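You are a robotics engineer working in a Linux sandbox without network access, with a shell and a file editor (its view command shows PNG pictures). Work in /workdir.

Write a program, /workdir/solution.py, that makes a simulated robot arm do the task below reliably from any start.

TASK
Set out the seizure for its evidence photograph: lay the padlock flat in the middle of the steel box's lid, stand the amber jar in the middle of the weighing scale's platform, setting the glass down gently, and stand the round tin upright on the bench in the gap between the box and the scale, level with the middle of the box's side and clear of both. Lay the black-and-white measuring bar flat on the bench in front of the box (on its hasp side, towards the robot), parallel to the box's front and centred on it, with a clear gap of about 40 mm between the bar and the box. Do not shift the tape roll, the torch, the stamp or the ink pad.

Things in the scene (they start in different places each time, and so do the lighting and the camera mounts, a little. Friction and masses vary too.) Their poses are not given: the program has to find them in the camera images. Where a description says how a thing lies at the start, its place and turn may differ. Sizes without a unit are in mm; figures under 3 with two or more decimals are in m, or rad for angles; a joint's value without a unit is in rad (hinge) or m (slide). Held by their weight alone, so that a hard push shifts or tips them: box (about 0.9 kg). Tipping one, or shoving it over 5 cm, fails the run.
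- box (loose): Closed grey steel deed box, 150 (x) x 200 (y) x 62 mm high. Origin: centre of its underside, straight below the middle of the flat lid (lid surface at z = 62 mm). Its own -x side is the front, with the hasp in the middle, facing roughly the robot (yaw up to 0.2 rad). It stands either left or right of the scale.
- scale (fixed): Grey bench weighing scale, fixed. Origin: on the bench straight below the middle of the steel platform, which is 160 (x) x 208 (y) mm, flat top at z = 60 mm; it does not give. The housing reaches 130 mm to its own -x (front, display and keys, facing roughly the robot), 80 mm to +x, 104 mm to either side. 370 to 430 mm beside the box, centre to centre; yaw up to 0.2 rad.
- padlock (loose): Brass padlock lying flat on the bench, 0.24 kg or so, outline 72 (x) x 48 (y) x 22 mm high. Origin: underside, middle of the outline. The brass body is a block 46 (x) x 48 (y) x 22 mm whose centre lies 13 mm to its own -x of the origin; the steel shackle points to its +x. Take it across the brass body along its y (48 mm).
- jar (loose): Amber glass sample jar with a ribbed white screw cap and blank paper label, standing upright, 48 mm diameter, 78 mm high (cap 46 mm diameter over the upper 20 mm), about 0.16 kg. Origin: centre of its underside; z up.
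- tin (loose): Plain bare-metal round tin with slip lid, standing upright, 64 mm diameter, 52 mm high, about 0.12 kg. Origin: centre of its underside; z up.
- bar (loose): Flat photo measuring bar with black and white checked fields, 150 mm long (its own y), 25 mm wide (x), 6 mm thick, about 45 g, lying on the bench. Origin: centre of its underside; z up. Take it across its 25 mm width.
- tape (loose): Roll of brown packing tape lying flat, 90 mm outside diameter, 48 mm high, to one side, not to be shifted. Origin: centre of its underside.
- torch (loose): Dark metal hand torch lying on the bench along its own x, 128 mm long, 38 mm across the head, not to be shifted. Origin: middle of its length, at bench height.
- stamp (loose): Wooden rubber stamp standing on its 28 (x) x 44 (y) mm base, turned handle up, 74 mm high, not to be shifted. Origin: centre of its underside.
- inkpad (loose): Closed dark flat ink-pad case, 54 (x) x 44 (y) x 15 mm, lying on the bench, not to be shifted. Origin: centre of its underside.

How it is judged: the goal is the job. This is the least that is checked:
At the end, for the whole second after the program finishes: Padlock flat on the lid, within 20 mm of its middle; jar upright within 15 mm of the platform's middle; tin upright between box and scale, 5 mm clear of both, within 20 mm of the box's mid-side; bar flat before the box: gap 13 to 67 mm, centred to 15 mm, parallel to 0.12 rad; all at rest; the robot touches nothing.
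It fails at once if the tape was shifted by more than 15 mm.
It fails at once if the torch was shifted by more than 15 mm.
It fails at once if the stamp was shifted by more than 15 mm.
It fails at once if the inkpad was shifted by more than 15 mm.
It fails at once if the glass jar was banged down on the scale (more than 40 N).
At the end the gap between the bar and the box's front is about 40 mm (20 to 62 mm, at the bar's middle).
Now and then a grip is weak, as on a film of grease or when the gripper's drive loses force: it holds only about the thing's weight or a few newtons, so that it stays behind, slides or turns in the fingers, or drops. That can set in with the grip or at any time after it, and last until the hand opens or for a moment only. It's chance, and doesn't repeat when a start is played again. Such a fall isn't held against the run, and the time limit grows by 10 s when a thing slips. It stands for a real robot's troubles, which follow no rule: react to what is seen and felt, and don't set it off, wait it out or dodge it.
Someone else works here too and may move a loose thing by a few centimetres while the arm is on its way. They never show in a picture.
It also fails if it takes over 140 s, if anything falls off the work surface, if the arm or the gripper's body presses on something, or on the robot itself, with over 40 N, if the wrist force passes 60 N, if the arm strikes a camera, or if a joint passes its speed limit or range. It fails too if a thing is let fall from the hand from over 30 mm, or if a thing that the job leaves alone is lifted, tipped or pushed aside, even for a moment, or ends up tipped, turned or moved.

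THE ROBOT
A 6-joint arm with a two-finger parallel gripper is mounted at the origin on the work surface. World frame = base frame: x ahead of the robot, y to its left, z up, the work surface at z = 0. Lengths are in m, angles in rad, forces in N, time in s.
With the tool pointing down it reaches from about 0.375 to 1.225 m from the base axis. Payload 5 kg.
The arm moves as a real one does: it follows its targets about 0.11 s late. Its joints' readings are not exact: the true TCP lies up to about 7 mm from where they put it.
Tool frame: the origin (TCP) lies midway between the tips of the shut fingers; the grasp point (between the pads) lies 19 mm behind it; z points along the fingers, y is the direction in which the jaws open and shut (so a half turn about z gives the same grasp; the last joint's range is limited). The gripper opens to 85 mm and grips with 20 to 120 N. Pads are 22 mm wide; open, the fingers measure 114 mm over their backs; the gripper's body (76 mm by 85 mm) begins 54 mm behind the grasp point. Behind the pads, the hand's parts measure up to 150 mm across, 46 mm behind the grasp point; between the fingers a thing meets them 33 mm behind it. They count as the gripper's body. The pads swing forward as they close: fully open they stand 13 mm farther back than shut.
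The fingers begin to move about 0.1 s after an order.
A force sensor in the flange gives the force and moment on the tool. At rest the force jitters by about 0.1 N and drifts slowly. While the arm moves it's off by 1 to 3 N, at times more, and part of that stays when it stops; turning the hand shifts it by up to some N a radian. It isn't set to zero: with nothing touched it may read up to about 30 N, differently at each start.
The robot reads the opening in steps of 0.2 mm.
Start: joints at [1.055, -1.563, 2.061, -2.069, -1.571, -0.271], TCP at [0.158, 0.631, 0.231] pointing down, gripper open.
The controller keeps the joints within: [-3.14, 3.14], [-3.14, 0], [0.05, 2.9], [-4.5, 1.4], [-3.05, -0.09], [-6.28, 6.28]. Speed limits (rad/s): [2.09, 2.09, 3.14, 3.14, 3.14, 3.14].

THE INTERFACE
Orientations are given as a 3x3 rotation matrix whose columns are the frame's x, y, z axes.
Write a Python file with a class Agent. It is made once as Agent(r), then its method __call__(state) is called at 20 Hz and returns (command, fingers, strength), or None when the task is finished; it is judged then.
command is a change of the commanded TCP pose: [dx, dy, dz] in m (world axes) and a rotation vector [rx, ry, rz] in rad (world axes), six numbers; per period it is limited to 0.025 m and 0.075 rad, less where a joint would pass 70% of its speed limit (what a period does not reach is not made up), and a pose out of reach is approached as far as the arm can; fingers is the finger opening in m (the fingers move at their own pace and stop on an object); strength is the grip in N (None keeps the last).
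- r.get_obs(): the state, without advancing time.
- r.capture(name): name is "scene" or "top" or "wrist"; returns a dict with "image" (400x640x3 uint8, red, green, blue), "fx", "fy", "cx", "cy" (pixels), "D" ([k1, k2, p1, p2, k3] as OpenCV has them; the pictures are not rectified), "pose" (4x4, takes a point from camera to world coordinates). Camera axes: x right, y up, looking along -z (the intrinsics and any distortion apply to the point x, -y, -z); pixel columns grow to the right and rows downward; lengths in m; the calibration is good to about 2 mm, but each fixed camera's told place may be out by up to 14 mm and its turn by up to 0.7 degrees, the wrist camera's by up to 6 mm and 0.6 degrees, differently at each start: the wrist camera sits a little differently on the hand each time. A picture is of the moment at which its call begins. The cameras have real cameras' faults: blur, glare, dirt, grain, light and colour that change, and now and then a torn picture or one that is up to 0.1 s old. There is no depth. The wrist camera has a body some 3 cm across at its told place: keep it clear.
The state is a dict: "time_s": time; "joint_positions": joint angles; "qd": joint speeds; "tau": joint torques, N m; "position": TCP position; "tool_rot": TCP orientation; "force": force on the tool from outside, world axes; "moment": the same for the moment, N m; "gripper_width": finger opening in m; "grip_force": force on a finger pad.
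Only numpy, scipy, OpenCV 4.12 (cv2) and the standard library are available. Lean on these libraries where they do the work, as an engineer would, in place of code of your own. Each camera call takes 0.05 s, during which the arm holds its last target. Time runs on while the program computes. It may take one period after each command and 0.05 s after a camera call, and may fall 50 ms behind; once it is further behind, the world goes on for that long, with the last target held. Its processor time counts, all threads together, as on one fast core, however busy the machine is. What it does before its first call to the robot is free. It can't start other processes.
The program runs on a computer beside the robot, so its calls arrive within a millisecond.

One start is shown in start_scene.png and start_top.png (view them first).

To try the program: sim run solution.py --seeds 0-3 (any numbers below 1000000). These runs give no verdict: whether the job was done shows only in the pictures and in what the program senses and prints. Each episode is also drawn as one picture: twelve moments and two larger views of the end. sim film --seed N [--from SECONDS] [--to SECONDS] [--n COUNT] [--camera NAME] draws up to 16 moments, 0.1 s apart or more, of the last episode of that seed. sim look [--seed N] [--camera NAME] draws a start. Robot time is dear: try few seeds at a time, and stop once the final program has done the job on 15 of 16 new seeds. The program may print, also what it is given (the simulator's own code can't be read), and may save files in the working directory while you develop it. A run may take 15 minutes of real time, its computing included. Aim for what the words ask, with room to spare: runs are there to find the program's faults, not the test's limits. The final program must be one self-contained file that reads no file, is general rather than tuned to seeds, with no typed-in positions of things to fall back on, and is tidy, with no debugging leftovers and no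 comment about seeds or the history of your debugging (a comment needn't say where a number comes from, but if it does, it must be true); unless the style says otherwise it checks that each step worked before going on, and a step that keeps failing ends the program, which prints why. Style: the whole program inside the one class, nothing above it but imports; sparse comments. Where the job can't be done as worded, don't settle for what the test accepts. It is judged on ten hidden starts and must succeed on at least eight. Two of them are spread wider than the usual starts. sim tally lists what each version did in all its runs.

View /workdir/start_scene.png

View /workdir/start_top.png

```bash
cd /workdir; ls -la; sim --help; sim run --help; sim look --help; sim film --help; nproc; python3 -c "import cv2, scipy, numpy; print(cv2.__version__, scipy.__version__, numpy.__version__)"
```

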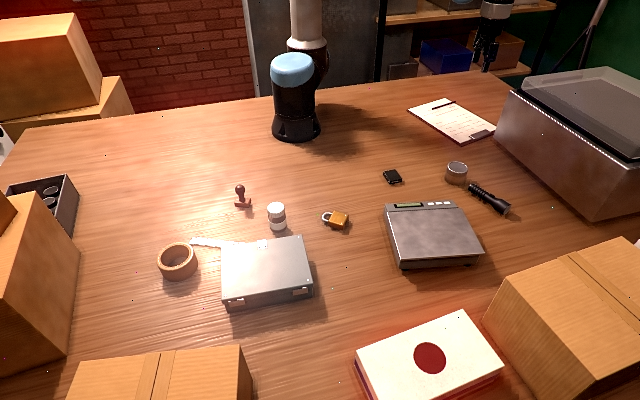

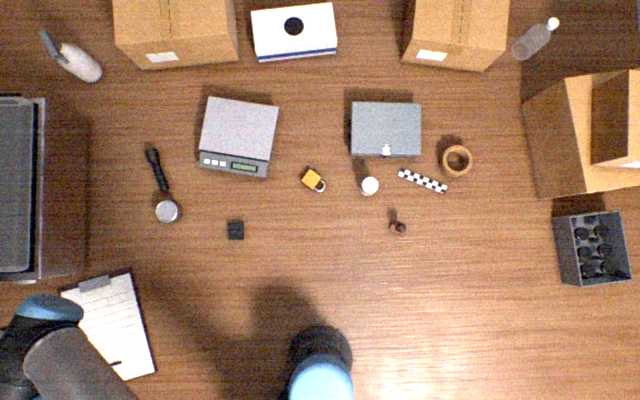

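```text
total 816
drwxr-xr-x  3 agent agent   4096 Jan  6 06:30 .
drwxr-xr-x 23 root  root    4096 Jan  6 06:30 ..
drwxr-xr-x  2 agent agent   4096 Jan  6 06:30 pics
-rw-r--r--  1 agent agent 371325 Jan  1  1970 start_scene.png
-rw-r--r--  1 agent agent 449222 Jan  1  1970 start_top.png
usage: sim [-h] {run,look,film,tally} ...

positional arguments:
  {run,look,film,tally}

options:
  -h, --help            show this help message and exit
usage: sim run [-h] [--seeds SEEDS] [--film] program

positional arguments:
  program

options:
  -h, --help     show this help message and exit
  --seeds SEEDS
  --film
usage: sim look [-h] [--seed SEED] [--camera CAMERA]

options:
  -h, --help       show this help message and exit
  --seed SEED
  --camera CAMERA
usage: sim film [-h] [--seed SEED] [--from START] [--to STOP] [--n N]
                [--camera CAMERA]

options:
  -h, --help       show this help message and exit
  --seed SEED
  --from START
  --to STOP
  --n N
  --camera CAMERA
4
4.12.0 1.16.1 2.3.5
```

```bash
cd /workdir; for s in 0 1 2 3 4 5 6 7; do sim look --seed $s --camera top; done; sim look --seed 0 --camera wrist; sim look --seed 1; ls pics; sim tally
```

```text
picture: /workdir/pics/look_1.png
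picture: /workdir/pics/look_2.png
picture: /workdir/pics/look_3.png
picture: /workdir/pics/look_4.png
picture: /workdir/pics/look_5.png
picture: /workdir/pics/look_6.png
picture: /workdir/pics/look_7.png
picture: /workdir/pics/look_8.png
picture: /workdir/pics/look_9.png
picture: /workdir/pics/look_10.png
look_1.png
look_10.png
look_2.png
look_3.png
look_4.png
look_5.png
look_6.png
look_7.png
look_8.png
look_9.png
no runs yet
```

```bash
cd /workdir; python3 -c "
import cv2,numpy as np
im=[cv2.imread(f'pics/look_{i}.png') for i in range(1,11)]
print([i.shape for i in im])
cv2.imwrite('m.png',np.vstack([np.hstack(im[i:i+2]) for i in range(0,8,2)]))
"
```

View /workdir/m.png

View /workdir/pics/look_9.png

```text
[(400, 640, 3), (400, 640, 3), (400, 640, 3), (400, 640, 3), (400, 640, 3), (400, 640, 3), (400, 640, 3), (400, 640, 3), (400, 640, 3), (400, 640, 3)]
```

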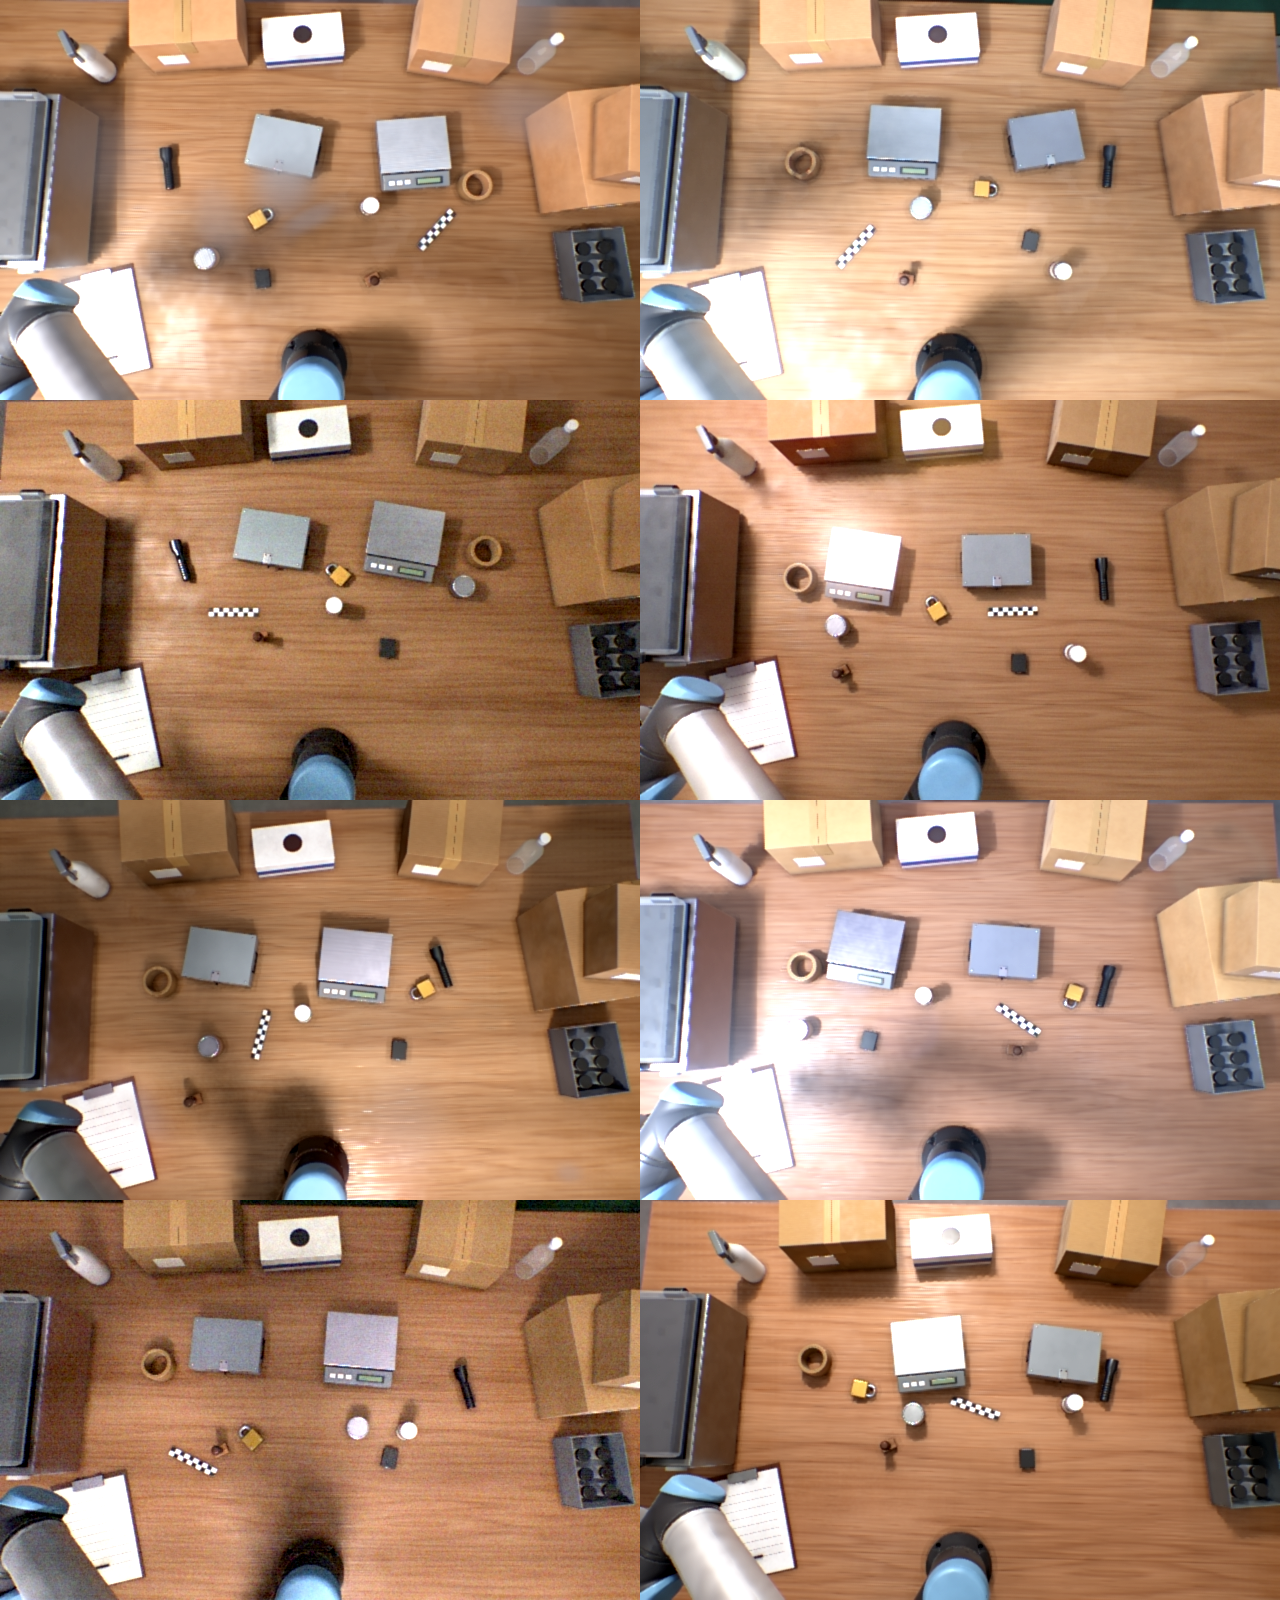

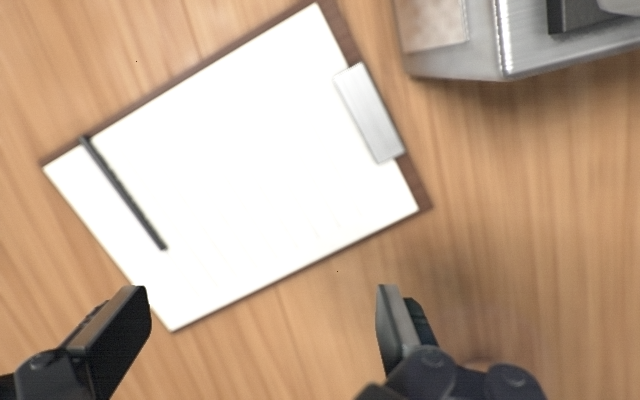

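```bash
cd /workdir; mkdir -p dev data; cat > dev/probe.py <<'E'
import numpy as np, pickle, time
np.set_printoptions(precision=4,suppress=True,linewidth=150)
class Agent:
    def __init__(s,r):
        s.r=r
        st=r.get_obs(); print(st)
        for n in ['top','scene','wrist']:
            c=r.capture(n); print(n,{k:v for k,v in c.items() if k!='image'})
        T=np.eye(4);T[:3,:3]=st['tool_rot'];T[:3,3]=st['position']
        print(np.linalg.inv(T)@c['pose'])
        print(r.get_obs()['time_s'])
        import os; print(os.getcwd(), dir(r))
    def __call__(s,st):
        return None
E
sim run dev/probe.py --seeds 0
```

```text
seed 0: ran (1.45 s)
  peaks (forces smoothed over 0.04 s; joint_speed as a share of its limit): {'wrist_N': 0.04, 'joint_speed': 0.0}
  printed:
    {'time_s': 0.0, 'joint_positions': array([ 1.055 , -1.5633,  2.0612, -2.0688, -1.5708, -0.271 ]), 'qd': array([ 0.0012, -0.0006, -0.0022, -0.001 , -0.0017, -0.0002]), 'tau': array([  0.0035, -42.4489, -41.2663,  -4.0953,  -0.0011,   0.0016]), 'position': array([0.1575, 0.6306, 0.2313]), 'tool_rot': array([[ 0.2424,  0.9702,  0.0001],
           [ 0.9702, -0.2424,  0.0001],
           [ 0.0001,  0.    , -1.    ]]), 'force': array([  8.3738,  15.8168, -26.4754]), 'moment': array([ 0.4204, -0.5123, -0.1725]), 'grip_force': 0.0, 'gripper_width': 0.085358}
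    top {'fx': 392.82, 'fy': 392.22, 'cx': 321.86, 'cy': 203.25, 'D': array([-0.0536,  0.0599,  0.0004,  0.0013, -0.0205]), 'pose': array([[ 0.0054,  0.995 , -0.0996,  0.3532],
           [-1.    ,  0.0052, -0.0017, -0.0188],
           [-0.0011,  0.0996,  0.995 ,  1.1882],
           [ 0.    ,  0.    ,  0.    ,  1.    ]])}
    scene {'fx': 360.09444444444443, 'fy': 359.6388888888889, 'cx': 323.3777777777778, 'cy': 199.73888888888888, 'D': array([-0.0562,  0.0644,  0.0006,  0.0008, -0.0208]), 'pose': array([[ 0.2743, -0.6362,  0.7211,  1.2232],
           [ 0.9616,  0.1735, -0.2127, -0.2475],
           [ 0.0102,  0.7518,  0.6593,  0.7417],
           [ 0.    ,  0.    ,  0.    ,  1.    ]])}
    wrist {'fx': 392.2, 'fy': 391.69, 'cx': 318.51, 'cy': 200.44, 'D': array([-0.0556,  0.0638, -0.0003,  0.0003, -0.022 ]), 'pose': array([[ 0.9704,  0.2294,  0.0752,  0.1993],
           [-0.2414,  0.922 ,  0.3025,  0.7048],
           [ 0.    , -0.3118,  0.9502,  0.3739],
           [ 0.    ,  0.    ,  0.    ,  1.    ]])}
    [[ 0.0009  0.9501  0.3119  0.0821]
     [ 1.     -0.0009 -0.0003  0.0225]
     [-0.      0.3119 -0.9501 -0.1425]
     [ 0.      0.      0.      1.    ]]
    0.15
    /workdir ['IKError', '__class__', '__delattr__', '__dict__', '__dir__', '__doc__', '__eq__', '__format__', '__ge__', '__getattribute__', '__getstate__', '__gt__', '__hash__', '__init__', '__init_subclass__', '__le__', '__lt__', '__module__', '__ne__', '__new__', '__reduce__', '__reduce_ex__', '__repr__', '__setattr__', '__sizeof__', '__str__', '__subclasshook__', '__weakref__', 'capture', 'get_obs']
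1 run
```

```bash
cd /workdir; cat > dev/collect.py <<'E'
import numpy as np, pickle, time, os
from scipy.spatial.transform import Rotation as Rot
np.set_printoptions(precision=4,suppress=True,linewidth=150)
class Agent:
    def __init__(s,r):
        s.r=r; s.st=r.get_obs(); s.p=s.st['position'].copy(); s.R=s.st['tool_rot'].copy(); s.w=0.085
        s.views=[]; s.log=[]; s.g=s.run()
    def __call__(s,st):
        s.st=st; s.log.append((st,s.p.copy(),s.R.copy()))
        c=next(s.g,None)
        return None if c is None else (c,s.w,40)
    def down(s,yaw):
        c,n=np.cos(yaw),np.sin(yaw)
        return np.array([[c,n,0],[n,-c,0],[0,0,-1.]])
    def move(s,p,R,v=0.4,om=1.3):
        p0,R0=s.p.copy(),s.R.copy(); p=np.array(p,float)
        rv=Rot.from_matrix(R@R0.T).as_rotvec()
        T=max(np.linalg.norm(p-p0)/v,np.linalg.norm(rv)/om)
        n=int(np.ceil(T/0.05))+6
        w=np.minimum(np.minimum(np.arange(1,n+1),np.arange(n,0,-1))/7,1.); w/=w.sum()
        for k in w:
            s.p=s.p+k*(p-p0); s.R=Rot.from_rotvec(k*rv).as_matrix()@s.R
            yield np.r_[k*(p-p0),k*rv]
        for i in range(8): yield np.zeros(6)
        print(s.st['time_s'],s.st['position']-p,Rot.from_matrix(s.st['tool_rot']@R.T).as_rotvec(),s.st['joint_positions'],s.st['force'])
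    def snap(s,n='wrist'):
        c=s.r.capture(n); c['name']=n; c['st']=s.r.get_obs(); s.views.append(c)
    def run(s):
        for n in ['top','top','top','scene','scene','wrist']: s.snap(n)
        for p,y in [((0.35,0.45,0.38),0.7),((0.58,0.28,0.38),0.),((0.58,0,0.38),0.),((0.58,-0.3,0.38),0.),((0.55,-0.25,0.17),0.),((0.5,0,0.17),0.),((0.55,0.2,0.17),0.),((0.55,0.2,0.17),1.5),((0.55,0.2,0.17),3.0)]:
            yield from s.move(p,s.down(y)); s.snap()
        s.snap('scene')
        s.w=0.03
        for i in range(16): yield np.zeros(6)
        s.snap(); s.snap('scene')
        k=len(os.listdir('data'))
        pickle.dump((s.views,s.log),open(f'data/c{k}_{int(abs(s.log[0][0]["force"][0])*1000)}.pkl','wb'))
E
sim run dev/collect.py --seeds 0-3; ls data
```

```text
seed 0: ran (16.5 s)
  peaks (forces smoothed over 0.04 s; joint_speed as a share of its limit): {'wrist_N': 1.82, 'joint_speed': 0.4}
  printed:
    1.8 [ 0. -0.  0.] [ 0. -0. -0.] [ 0.5996 -1.7974  1.9884 -1.7618 -1.5708 -0.1004] [ 11.8653  14.5009 -27.0983]
    3.3 [ 0. -0. -0.] [-0.  0. -0.] [ 0.1762 -1.6653  1.8794 -1.7849 -1.5708  0.1762] [ 14.0644   9.9723 -27.2157]
    4.75 [-0. -0. -0.] [-0. -0. -0.] [-0.3047 -1.7793  1.9745 -1.766  -1.5708 -0.3047] [ 13.6889   9.7387 -26.0147]
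    6.3 [-0. -0. -0.] [-0. -0. -0.] [-0.7471 -1.6498  1.8654 -1.7864 -1.5708 -0.747 ] [ 13.5897  10.6457 -27.2685]
    7.6 [-0.  0. -0.] [0. 0. 0.] [-0.7188 -1.5782  2.2031 -2.1957 -1.5708 -0.7188] [ 13.9384   9.2856 -26.4883]
    9.0 [-0.  0.  0.] [-0. -0.  0.] [-0.3554 -1.773   2.3712 -2.169  -1.5708 -0.3554] [ 13.7685   9.4697 -26.8126]
    10.3 [-0.  0. -0.] [-0. -0.  0.] [ 0.0469 -1.6111  2.2349 -2.1946 -1.5708  0.0469] [ 13.7154   9.6476 -26.4647]
    12.25 [0. 0. 0.] [ 0. -0. -0.] [ 0.0469 -1.6111  2.2349 -2.1946 -1.5708 -1.4531] [  7.3399  15.7401 -26.9044]
    14.2 [0. 0. 0.] [ 0.  0. -0.] [ 0.0469 -1.6111  2.2349 -2.1946 -1.5708 -2.9531] [ -0.4092  10.1477 -26.4212]
seed 1: ran (16.45 s)
  peaks (forces smoothed over 0.04 s; joint_speed as a share of its limit): {'wrist_N': 1.82, 'joint_speed': 0.4}
  printed:
    1.8 [ 0. -0.  0.] [ 0. -0. -0.] [ 0.5996 -1.7974  1.9884 -1.7618 -1.5708 -0.1004] [ -0.0833 -15.5498  -6.7292]
    3.3 [ 0. -0. -0.] [-0.  0. -0.] [ 0.1762 -1.6653  1.8794 -1.7849 -1.5708  0.1762] [ -3.72   -14.6658  -6.6144]
    4.75 [ 0. -0. -0.] [ 0. -0. -0.] [-0.3047 -1.7793  1.9745 -1.766  -1.5708 -0.3047] [ -2.9823 -14.3088  -7.0359]
    6.25 [-0. -0. -0.] [ 0.  0. -0.] [-0.7471 -1.6498  1.8654 -1.7864 -1.5708 -0.7471] [ -3.5053 -14.2651  -6.7388]
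    7.55 [-0.  0. -0.] [0. 0. 0.] [-0.7188 -1.5782  2.2031 -2.1957 -1.5708 -0.7188] [ -3.5249 -15.0337  -6.3445]
    8.95 [0. 0. 0.] [-0. -0.  0.] [-0.3554 -1.773   2.3712 -2.169  -1.5708 -0.3555] [ -3.0827 -15.0714  -6.8629]
    10.25 [-0.  0. -0.] [-0.  0.  0.] [ 0.0469 -1.611   2.2349 -2.1946 -1.5708  0.0469] [ -2.9066 -15.6392  -6.9165]
    12.2 [-0.  0. -0.] [ 0.  0. -0.] [ 0.0469 -1.6111  2.2349 -2.1946 -1.5708 -1.4531] [  3.3539 -15.1032  -7.2432]
    14.15 [ 0. -0.  0.] [ 0. -0. -0.] [ 0.0469 -1.6111  2.2349 -2.1946 -1.5708 -2.9531] [ 3.0491 -8.2805 -7.4286]
seed 2: ran (16.5 s)
  peaks (forces smoothed over 0.04 s; joint_speed as a share of its limit): {'wrist_N': 1.82, 'joint_speed': 0.4}; upsets: ['padlock was moved 19 mm at 8.2 s']
  printed:
    1.8 [ 0. -0.  0.] [ 0. -0. -0.] [ 0.5996 -1.7974  1.9884 -1.7618 -1.5708 -0.1004] [ -1.8823  -6.7119 -22.7919]
    3.3 [ 0. -0. -0.] [-0.  0. -0.] [ 0.1762 -1.6653  1.8794 -1.7849 -1.5708  0.1762] [ -2.4029  -6.9998 -22.7334]
    4.75 [ 0. -0.  0.] [ 0. -0. -0.] [-0.3047 -1.7793  1.9745 -1.766  -1.5708 -0.3047] [ -2.4942  -5.8782 -22.4125]
    6.3 [ 0. -0. -0.] [ 0. -0. -0.] [-0.7471 -1.6498  1.8654 -1.7864 -1.5708 -0.7471] [ -1.8182  -6.263  -23.249 ]
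    7.6 [ 0.  0. -0.] [0. 0. 0.] [-0.7188 -1.5782  2.2031 -2.1957 -1.5708 -0.7188] [ -2.6724  -6.2337 -22.593 ]
    9.0 [0. 0. 0.] [-0. -0.  0.] [-0.3554 -1.773   2.3712 -2.169  -1.5708 -0.3554] [ -1.741   -7.5212 -23.2378]
    10.3 [ 0.  0. -0.] [-0.  0.  0.] [ 0.0469 -1.611   2.2349 -2.1946 -1.5708  0.0469] [ -2.2249  -7.3562 -23.291 ]
    12.25 [ 0.  0. -0.] [ 0.  0. -0.] [ 0.0469 -1.6111  2.2349 -2.1946 -1.5708 -1.4531] [ -0.0492  -6.179  -22.7353]
    14.2 [0. 0. 0.] [ 0.  0. -0.] [ 0.0469 -1.611   2.2349 -2.1946 -1.5708 -2.9531] [ -1.4198  -4.0836 -23.3732]
seed 3: ran (16.5 s)
  peaks (forces smoothed over 0.04 s; joint_speed as a share of its limit): {'wrist_N': 1.82, 'joint_speed': 0.4}; upsets: ['padlock was moved 25 mm at 8.1 s']
  printed:
    1.8 [ 0. -0.  0.] [ 0. -0. -0.] [ 0.5996 -1.7974  1.9884 -1.7618 -1.5708 -0.1004] [ 6.8868 -0.5    -0.0273]
    3.3 [ 0. -0. -0.] [-0.  0. -0.] [ 0.1762 -1.6653  1.8794 -1.7849 -1.5708  0.1762] [ 7.6746 -1.8589  0.1154]
    4.75 [ 0. -0. -0.] [-0. -0. -0.] [-0.3047 -1.7793  1.9745 -1.7661 -1.5708 -0.3047] [ 7.5668 -1.586   0.7511]
    6.3 [ 0. -0. -0.] [ 0.  0. -0.] [-0.7471 -1.6498  1.8654 -1.7864 -1.5708 -0.7471] [ 7.6755 -0.9505  0.7481]
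    7.6 [-0. -0. -0.] [ 0.  0. -0.] [-0.7188 -1.5782  2.2031 -2.1957 -1.5708 -0.7188] [ 7.2623 -2.1058  0.516 ]
    9.0 [0. 0. 0.] [-0. -0.  0.] [-0.3554 -1.773   2.3712 -2.169  -1.5708 -0.3554] [ 7.9671 -1.8754  0.0387]
    10.3 [-0.  0. -0.] [0. 0. 0.] [ 0.0469 -1.611   2.2349 -2.1946 -1.5708  0.0469] [ 7.5368 -2.2498  0.213 ]
    12.25 [ 0. -0. -0.] [-0. -0. -0.] [ 0.0469 -1.6111  2.2349 -2.1946 -1.5708 -1.4531] [ 7.5338 -0.3982 -0.0239]
    14.2 [ 0.  0. -0.] [ 0.  0. -0.] [ 0.0469 -1.611   2.2349 -2.1946 -1.5708 -2.9531] [ 5.2344 -0.1295 -0.0446]
seed 0 drawn, picture: /workdir/pics/film_5_0.png
seed 1 drawn, picture: /workdir/pics/film_5_1.png
seed 2 drawn, picture: /workdir/pics/film_5_2.png
seed 3 drawn, picture: /workdir/pics/film_5_3.png
4 run
c0_2278.pkl
c1_628.pkl
c2_8373.pkl
c3_7525.pkl
```

```bash
cd /workdir; cat > dev/mont.py <<'E'
import pickle,sys,cv2,numpy as np
v,log=pickle.load(open(sys.argv[1],'rb'))
idx=[int(i) for i in sys.argv[2].split(',')]
im=[v[i]['image'][...,::-1] for i in idx]
while len(im)%3: im.append(im[0]*0)
cv2.imwrite(sys.argv[3],np.vstack([np.hstack(im[i:i+3]) for i in range(0,len(im),3)]))
E
python3 dev/mont.py data/c2_8373.pkl 6,7,8,9,10,11,12,13,14,15,16,17 m.png; python3 dev/mont.py data/c3_7525.pkl 6,7,8,9,10,11,12,13,14,15,16,17 m2.png
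```

View /workdir/m.png

View /workdir/m2.png

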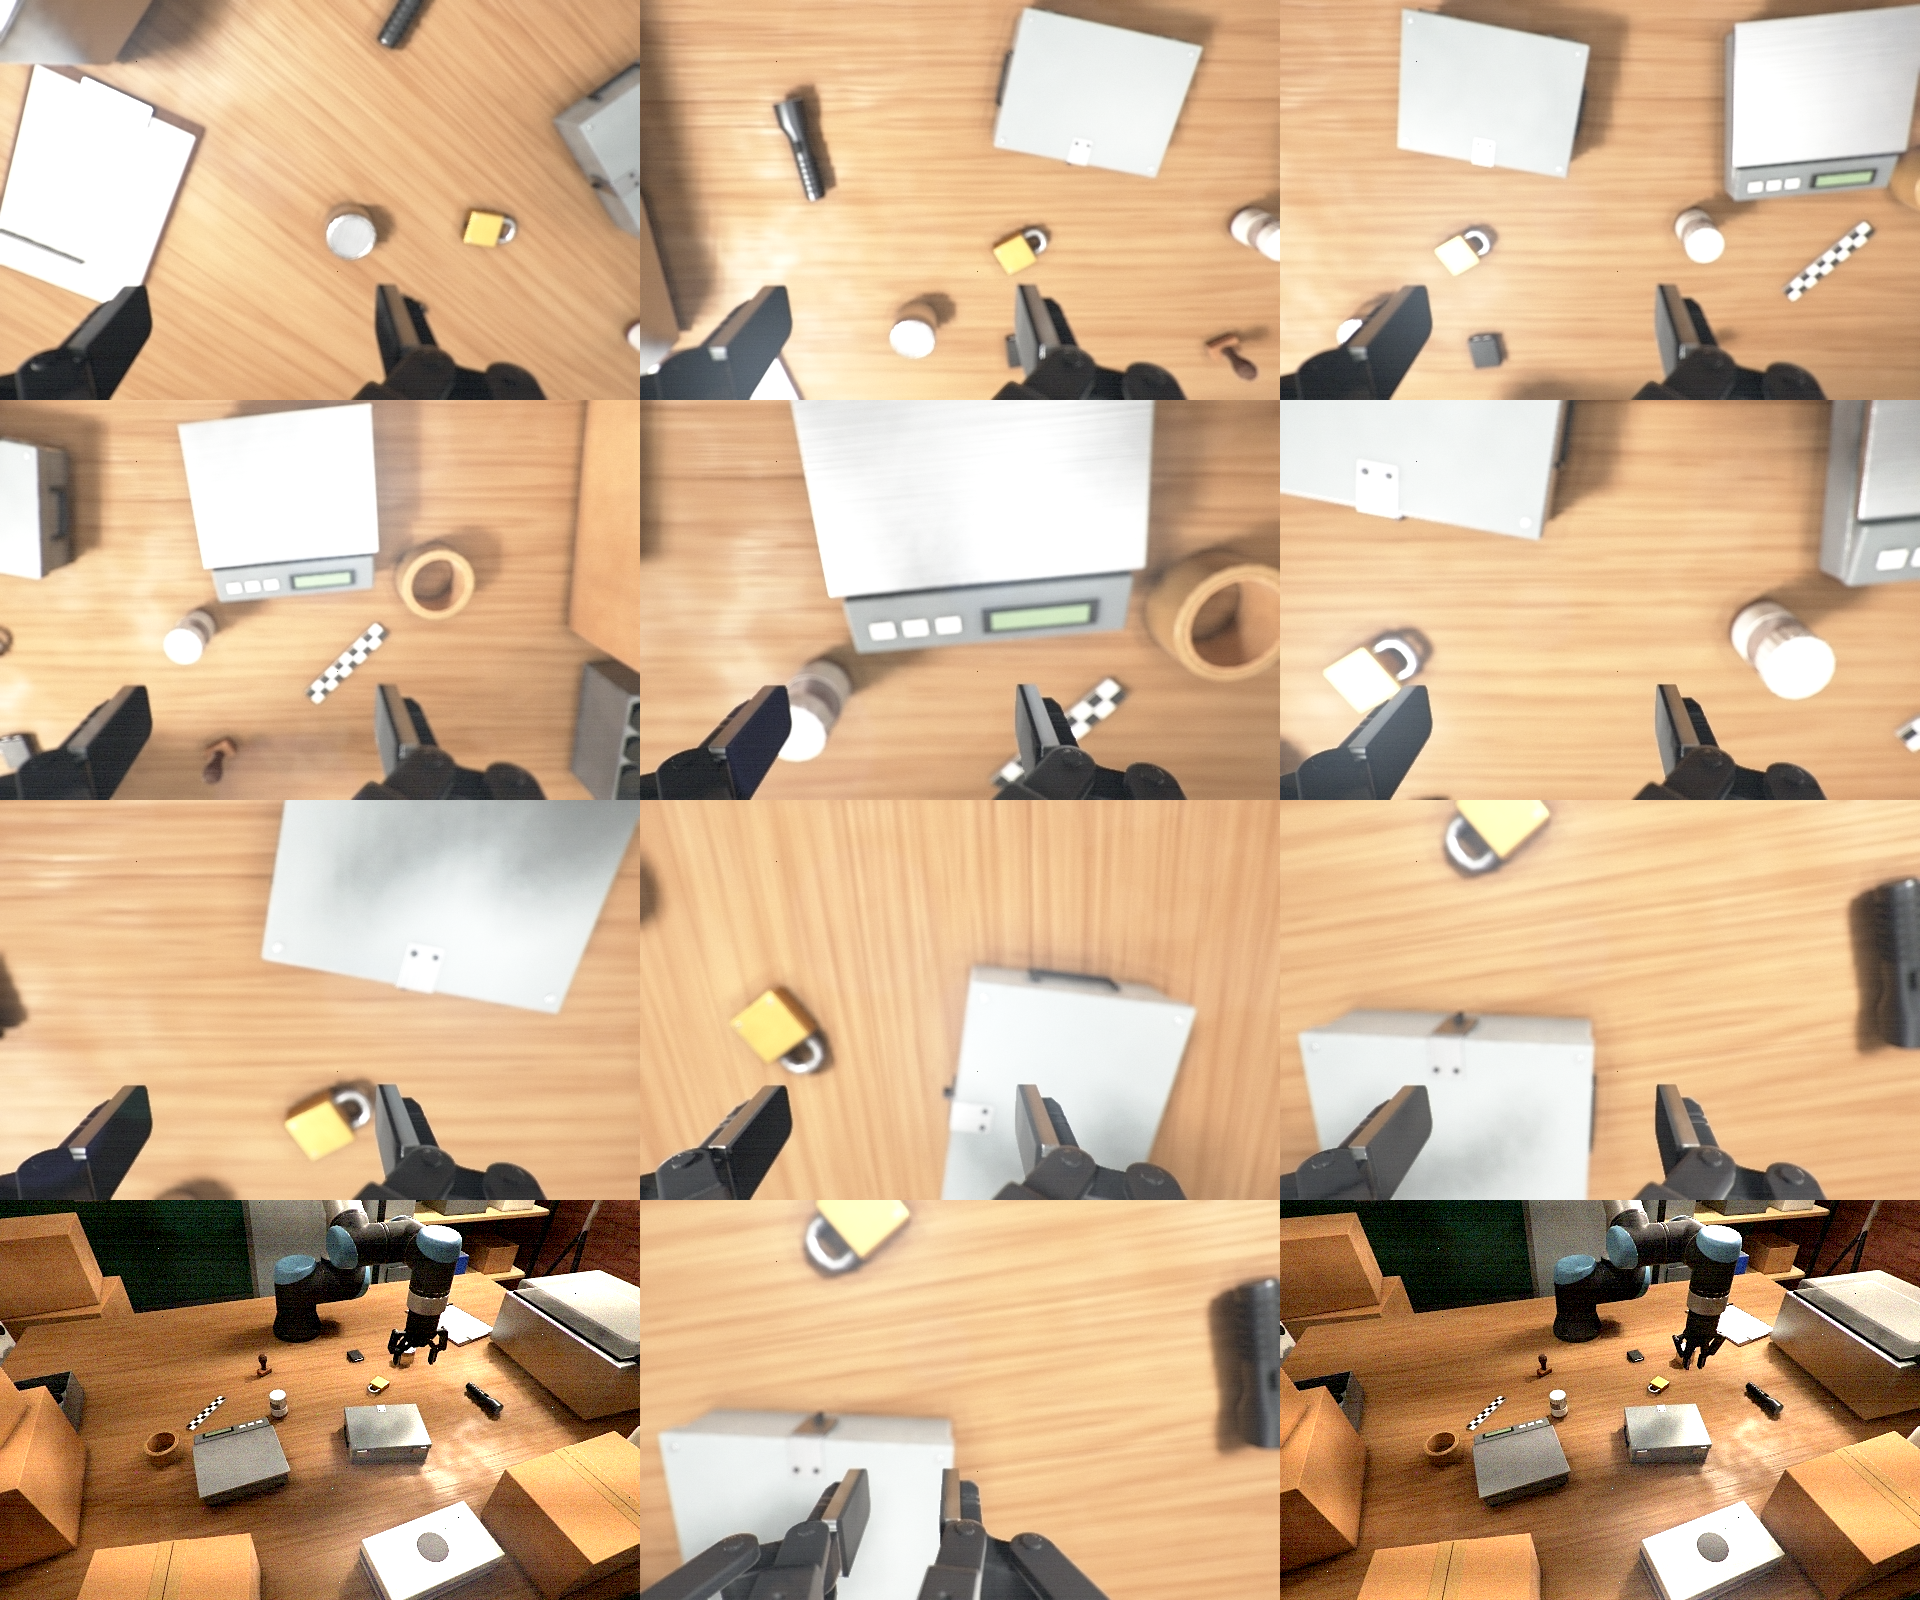

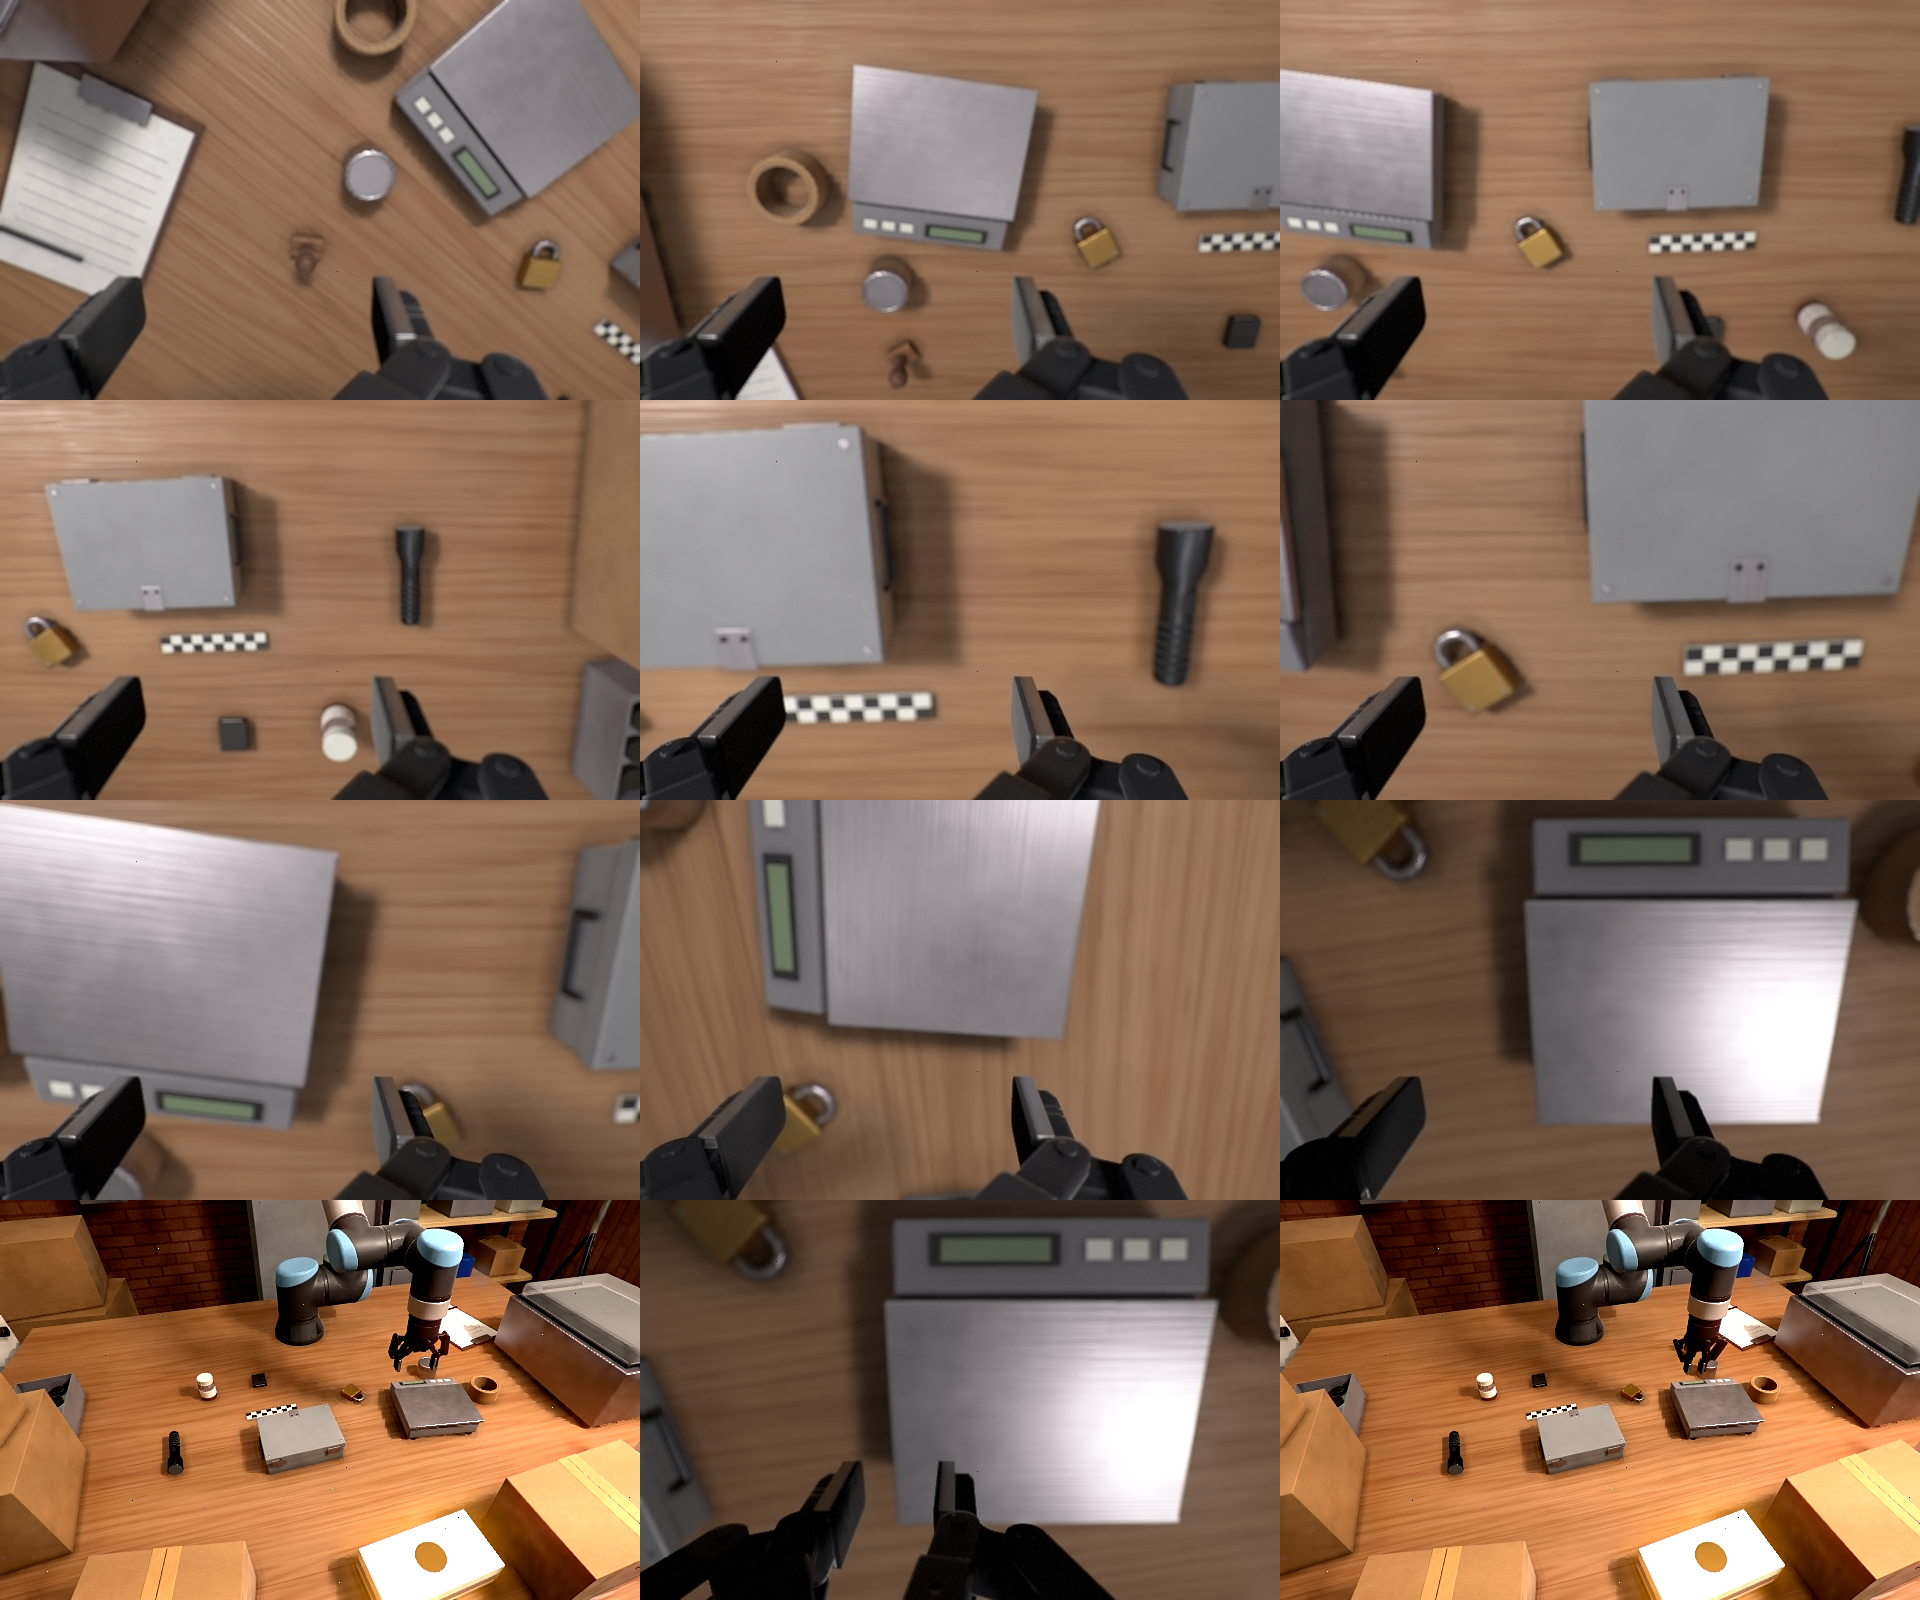

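```bash
cd /workdir; cat > dev/ortho.py <<'E'
import pickle,sys,cv2,numpy as np
def ortho(c,cx,cy,z,half,res,yaw=0):
    K=np.array([[c['fx'],0,c['cx']],[0,c['fy'],c['cy']],[0,0,1]])
    im=cv2.undistort(c['image'],K,c['D'])
    P=K@np.diag([1,-1,-1])@np.linalg.inv(c['pose'])[:3]
    n=int(2*half/res)
    A=np.array([[0,-res,cx+half],[-res,0,cy+half],[0,0,z],[0,0,1]])
    return cv2.warpPerspective(im,P@A,(n,n),flags=cv2.INTER_CUBIC|cv2.WARP_INVERSE_MAP)
def back(c,u,v,z):
    d=c['pose'][:3,:3]@np.array([(u-c['cx'])/c['fx'],-(v-c['cy'])/c['fy'],-1]);o=c['pose'][:3,3]
    return o+d*(z-o[2])/d[2]
if __name__=='__main__':
    a,_=pickle.load(open('data/c2_8373.pkl','rb'));b,_=pickle.load(open('data/c3_7525.pkl','rb'))
    L=[(b[11],490,258,.006),(b[11],195,270,.022),(a[13],140,230,.022),(b[10],535,200,.019),(a[10],600,220,.048),(a[11],515,265,.078),(b[6],368,175,.052),(b[6],305,250,.02),(b[9],235,335,.015),(a[9],220,355,.02),(b[14],370,60,.04),(a[14],180,240,.062)]
    out=[]
    for c,u,v,z in L:
        p=back(c,u,v,z); o=ortho(c,p[0],p[1],z,.1,.0005)[...,::-1].copy()
        for k in range(0,400,20):
            cv2.line(o,(k,0),(k,6),(255,0,0));cv2.line(o,(0,k),(6,k),(255,0,0))
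        out.append(o)
    cv2.imwrite('m.png',np.vstack([np.hstack(out[i:i+4]) for i in range(0,12,4)]))
E
python3 dev/ortho.py
```

View /workdir/m.png

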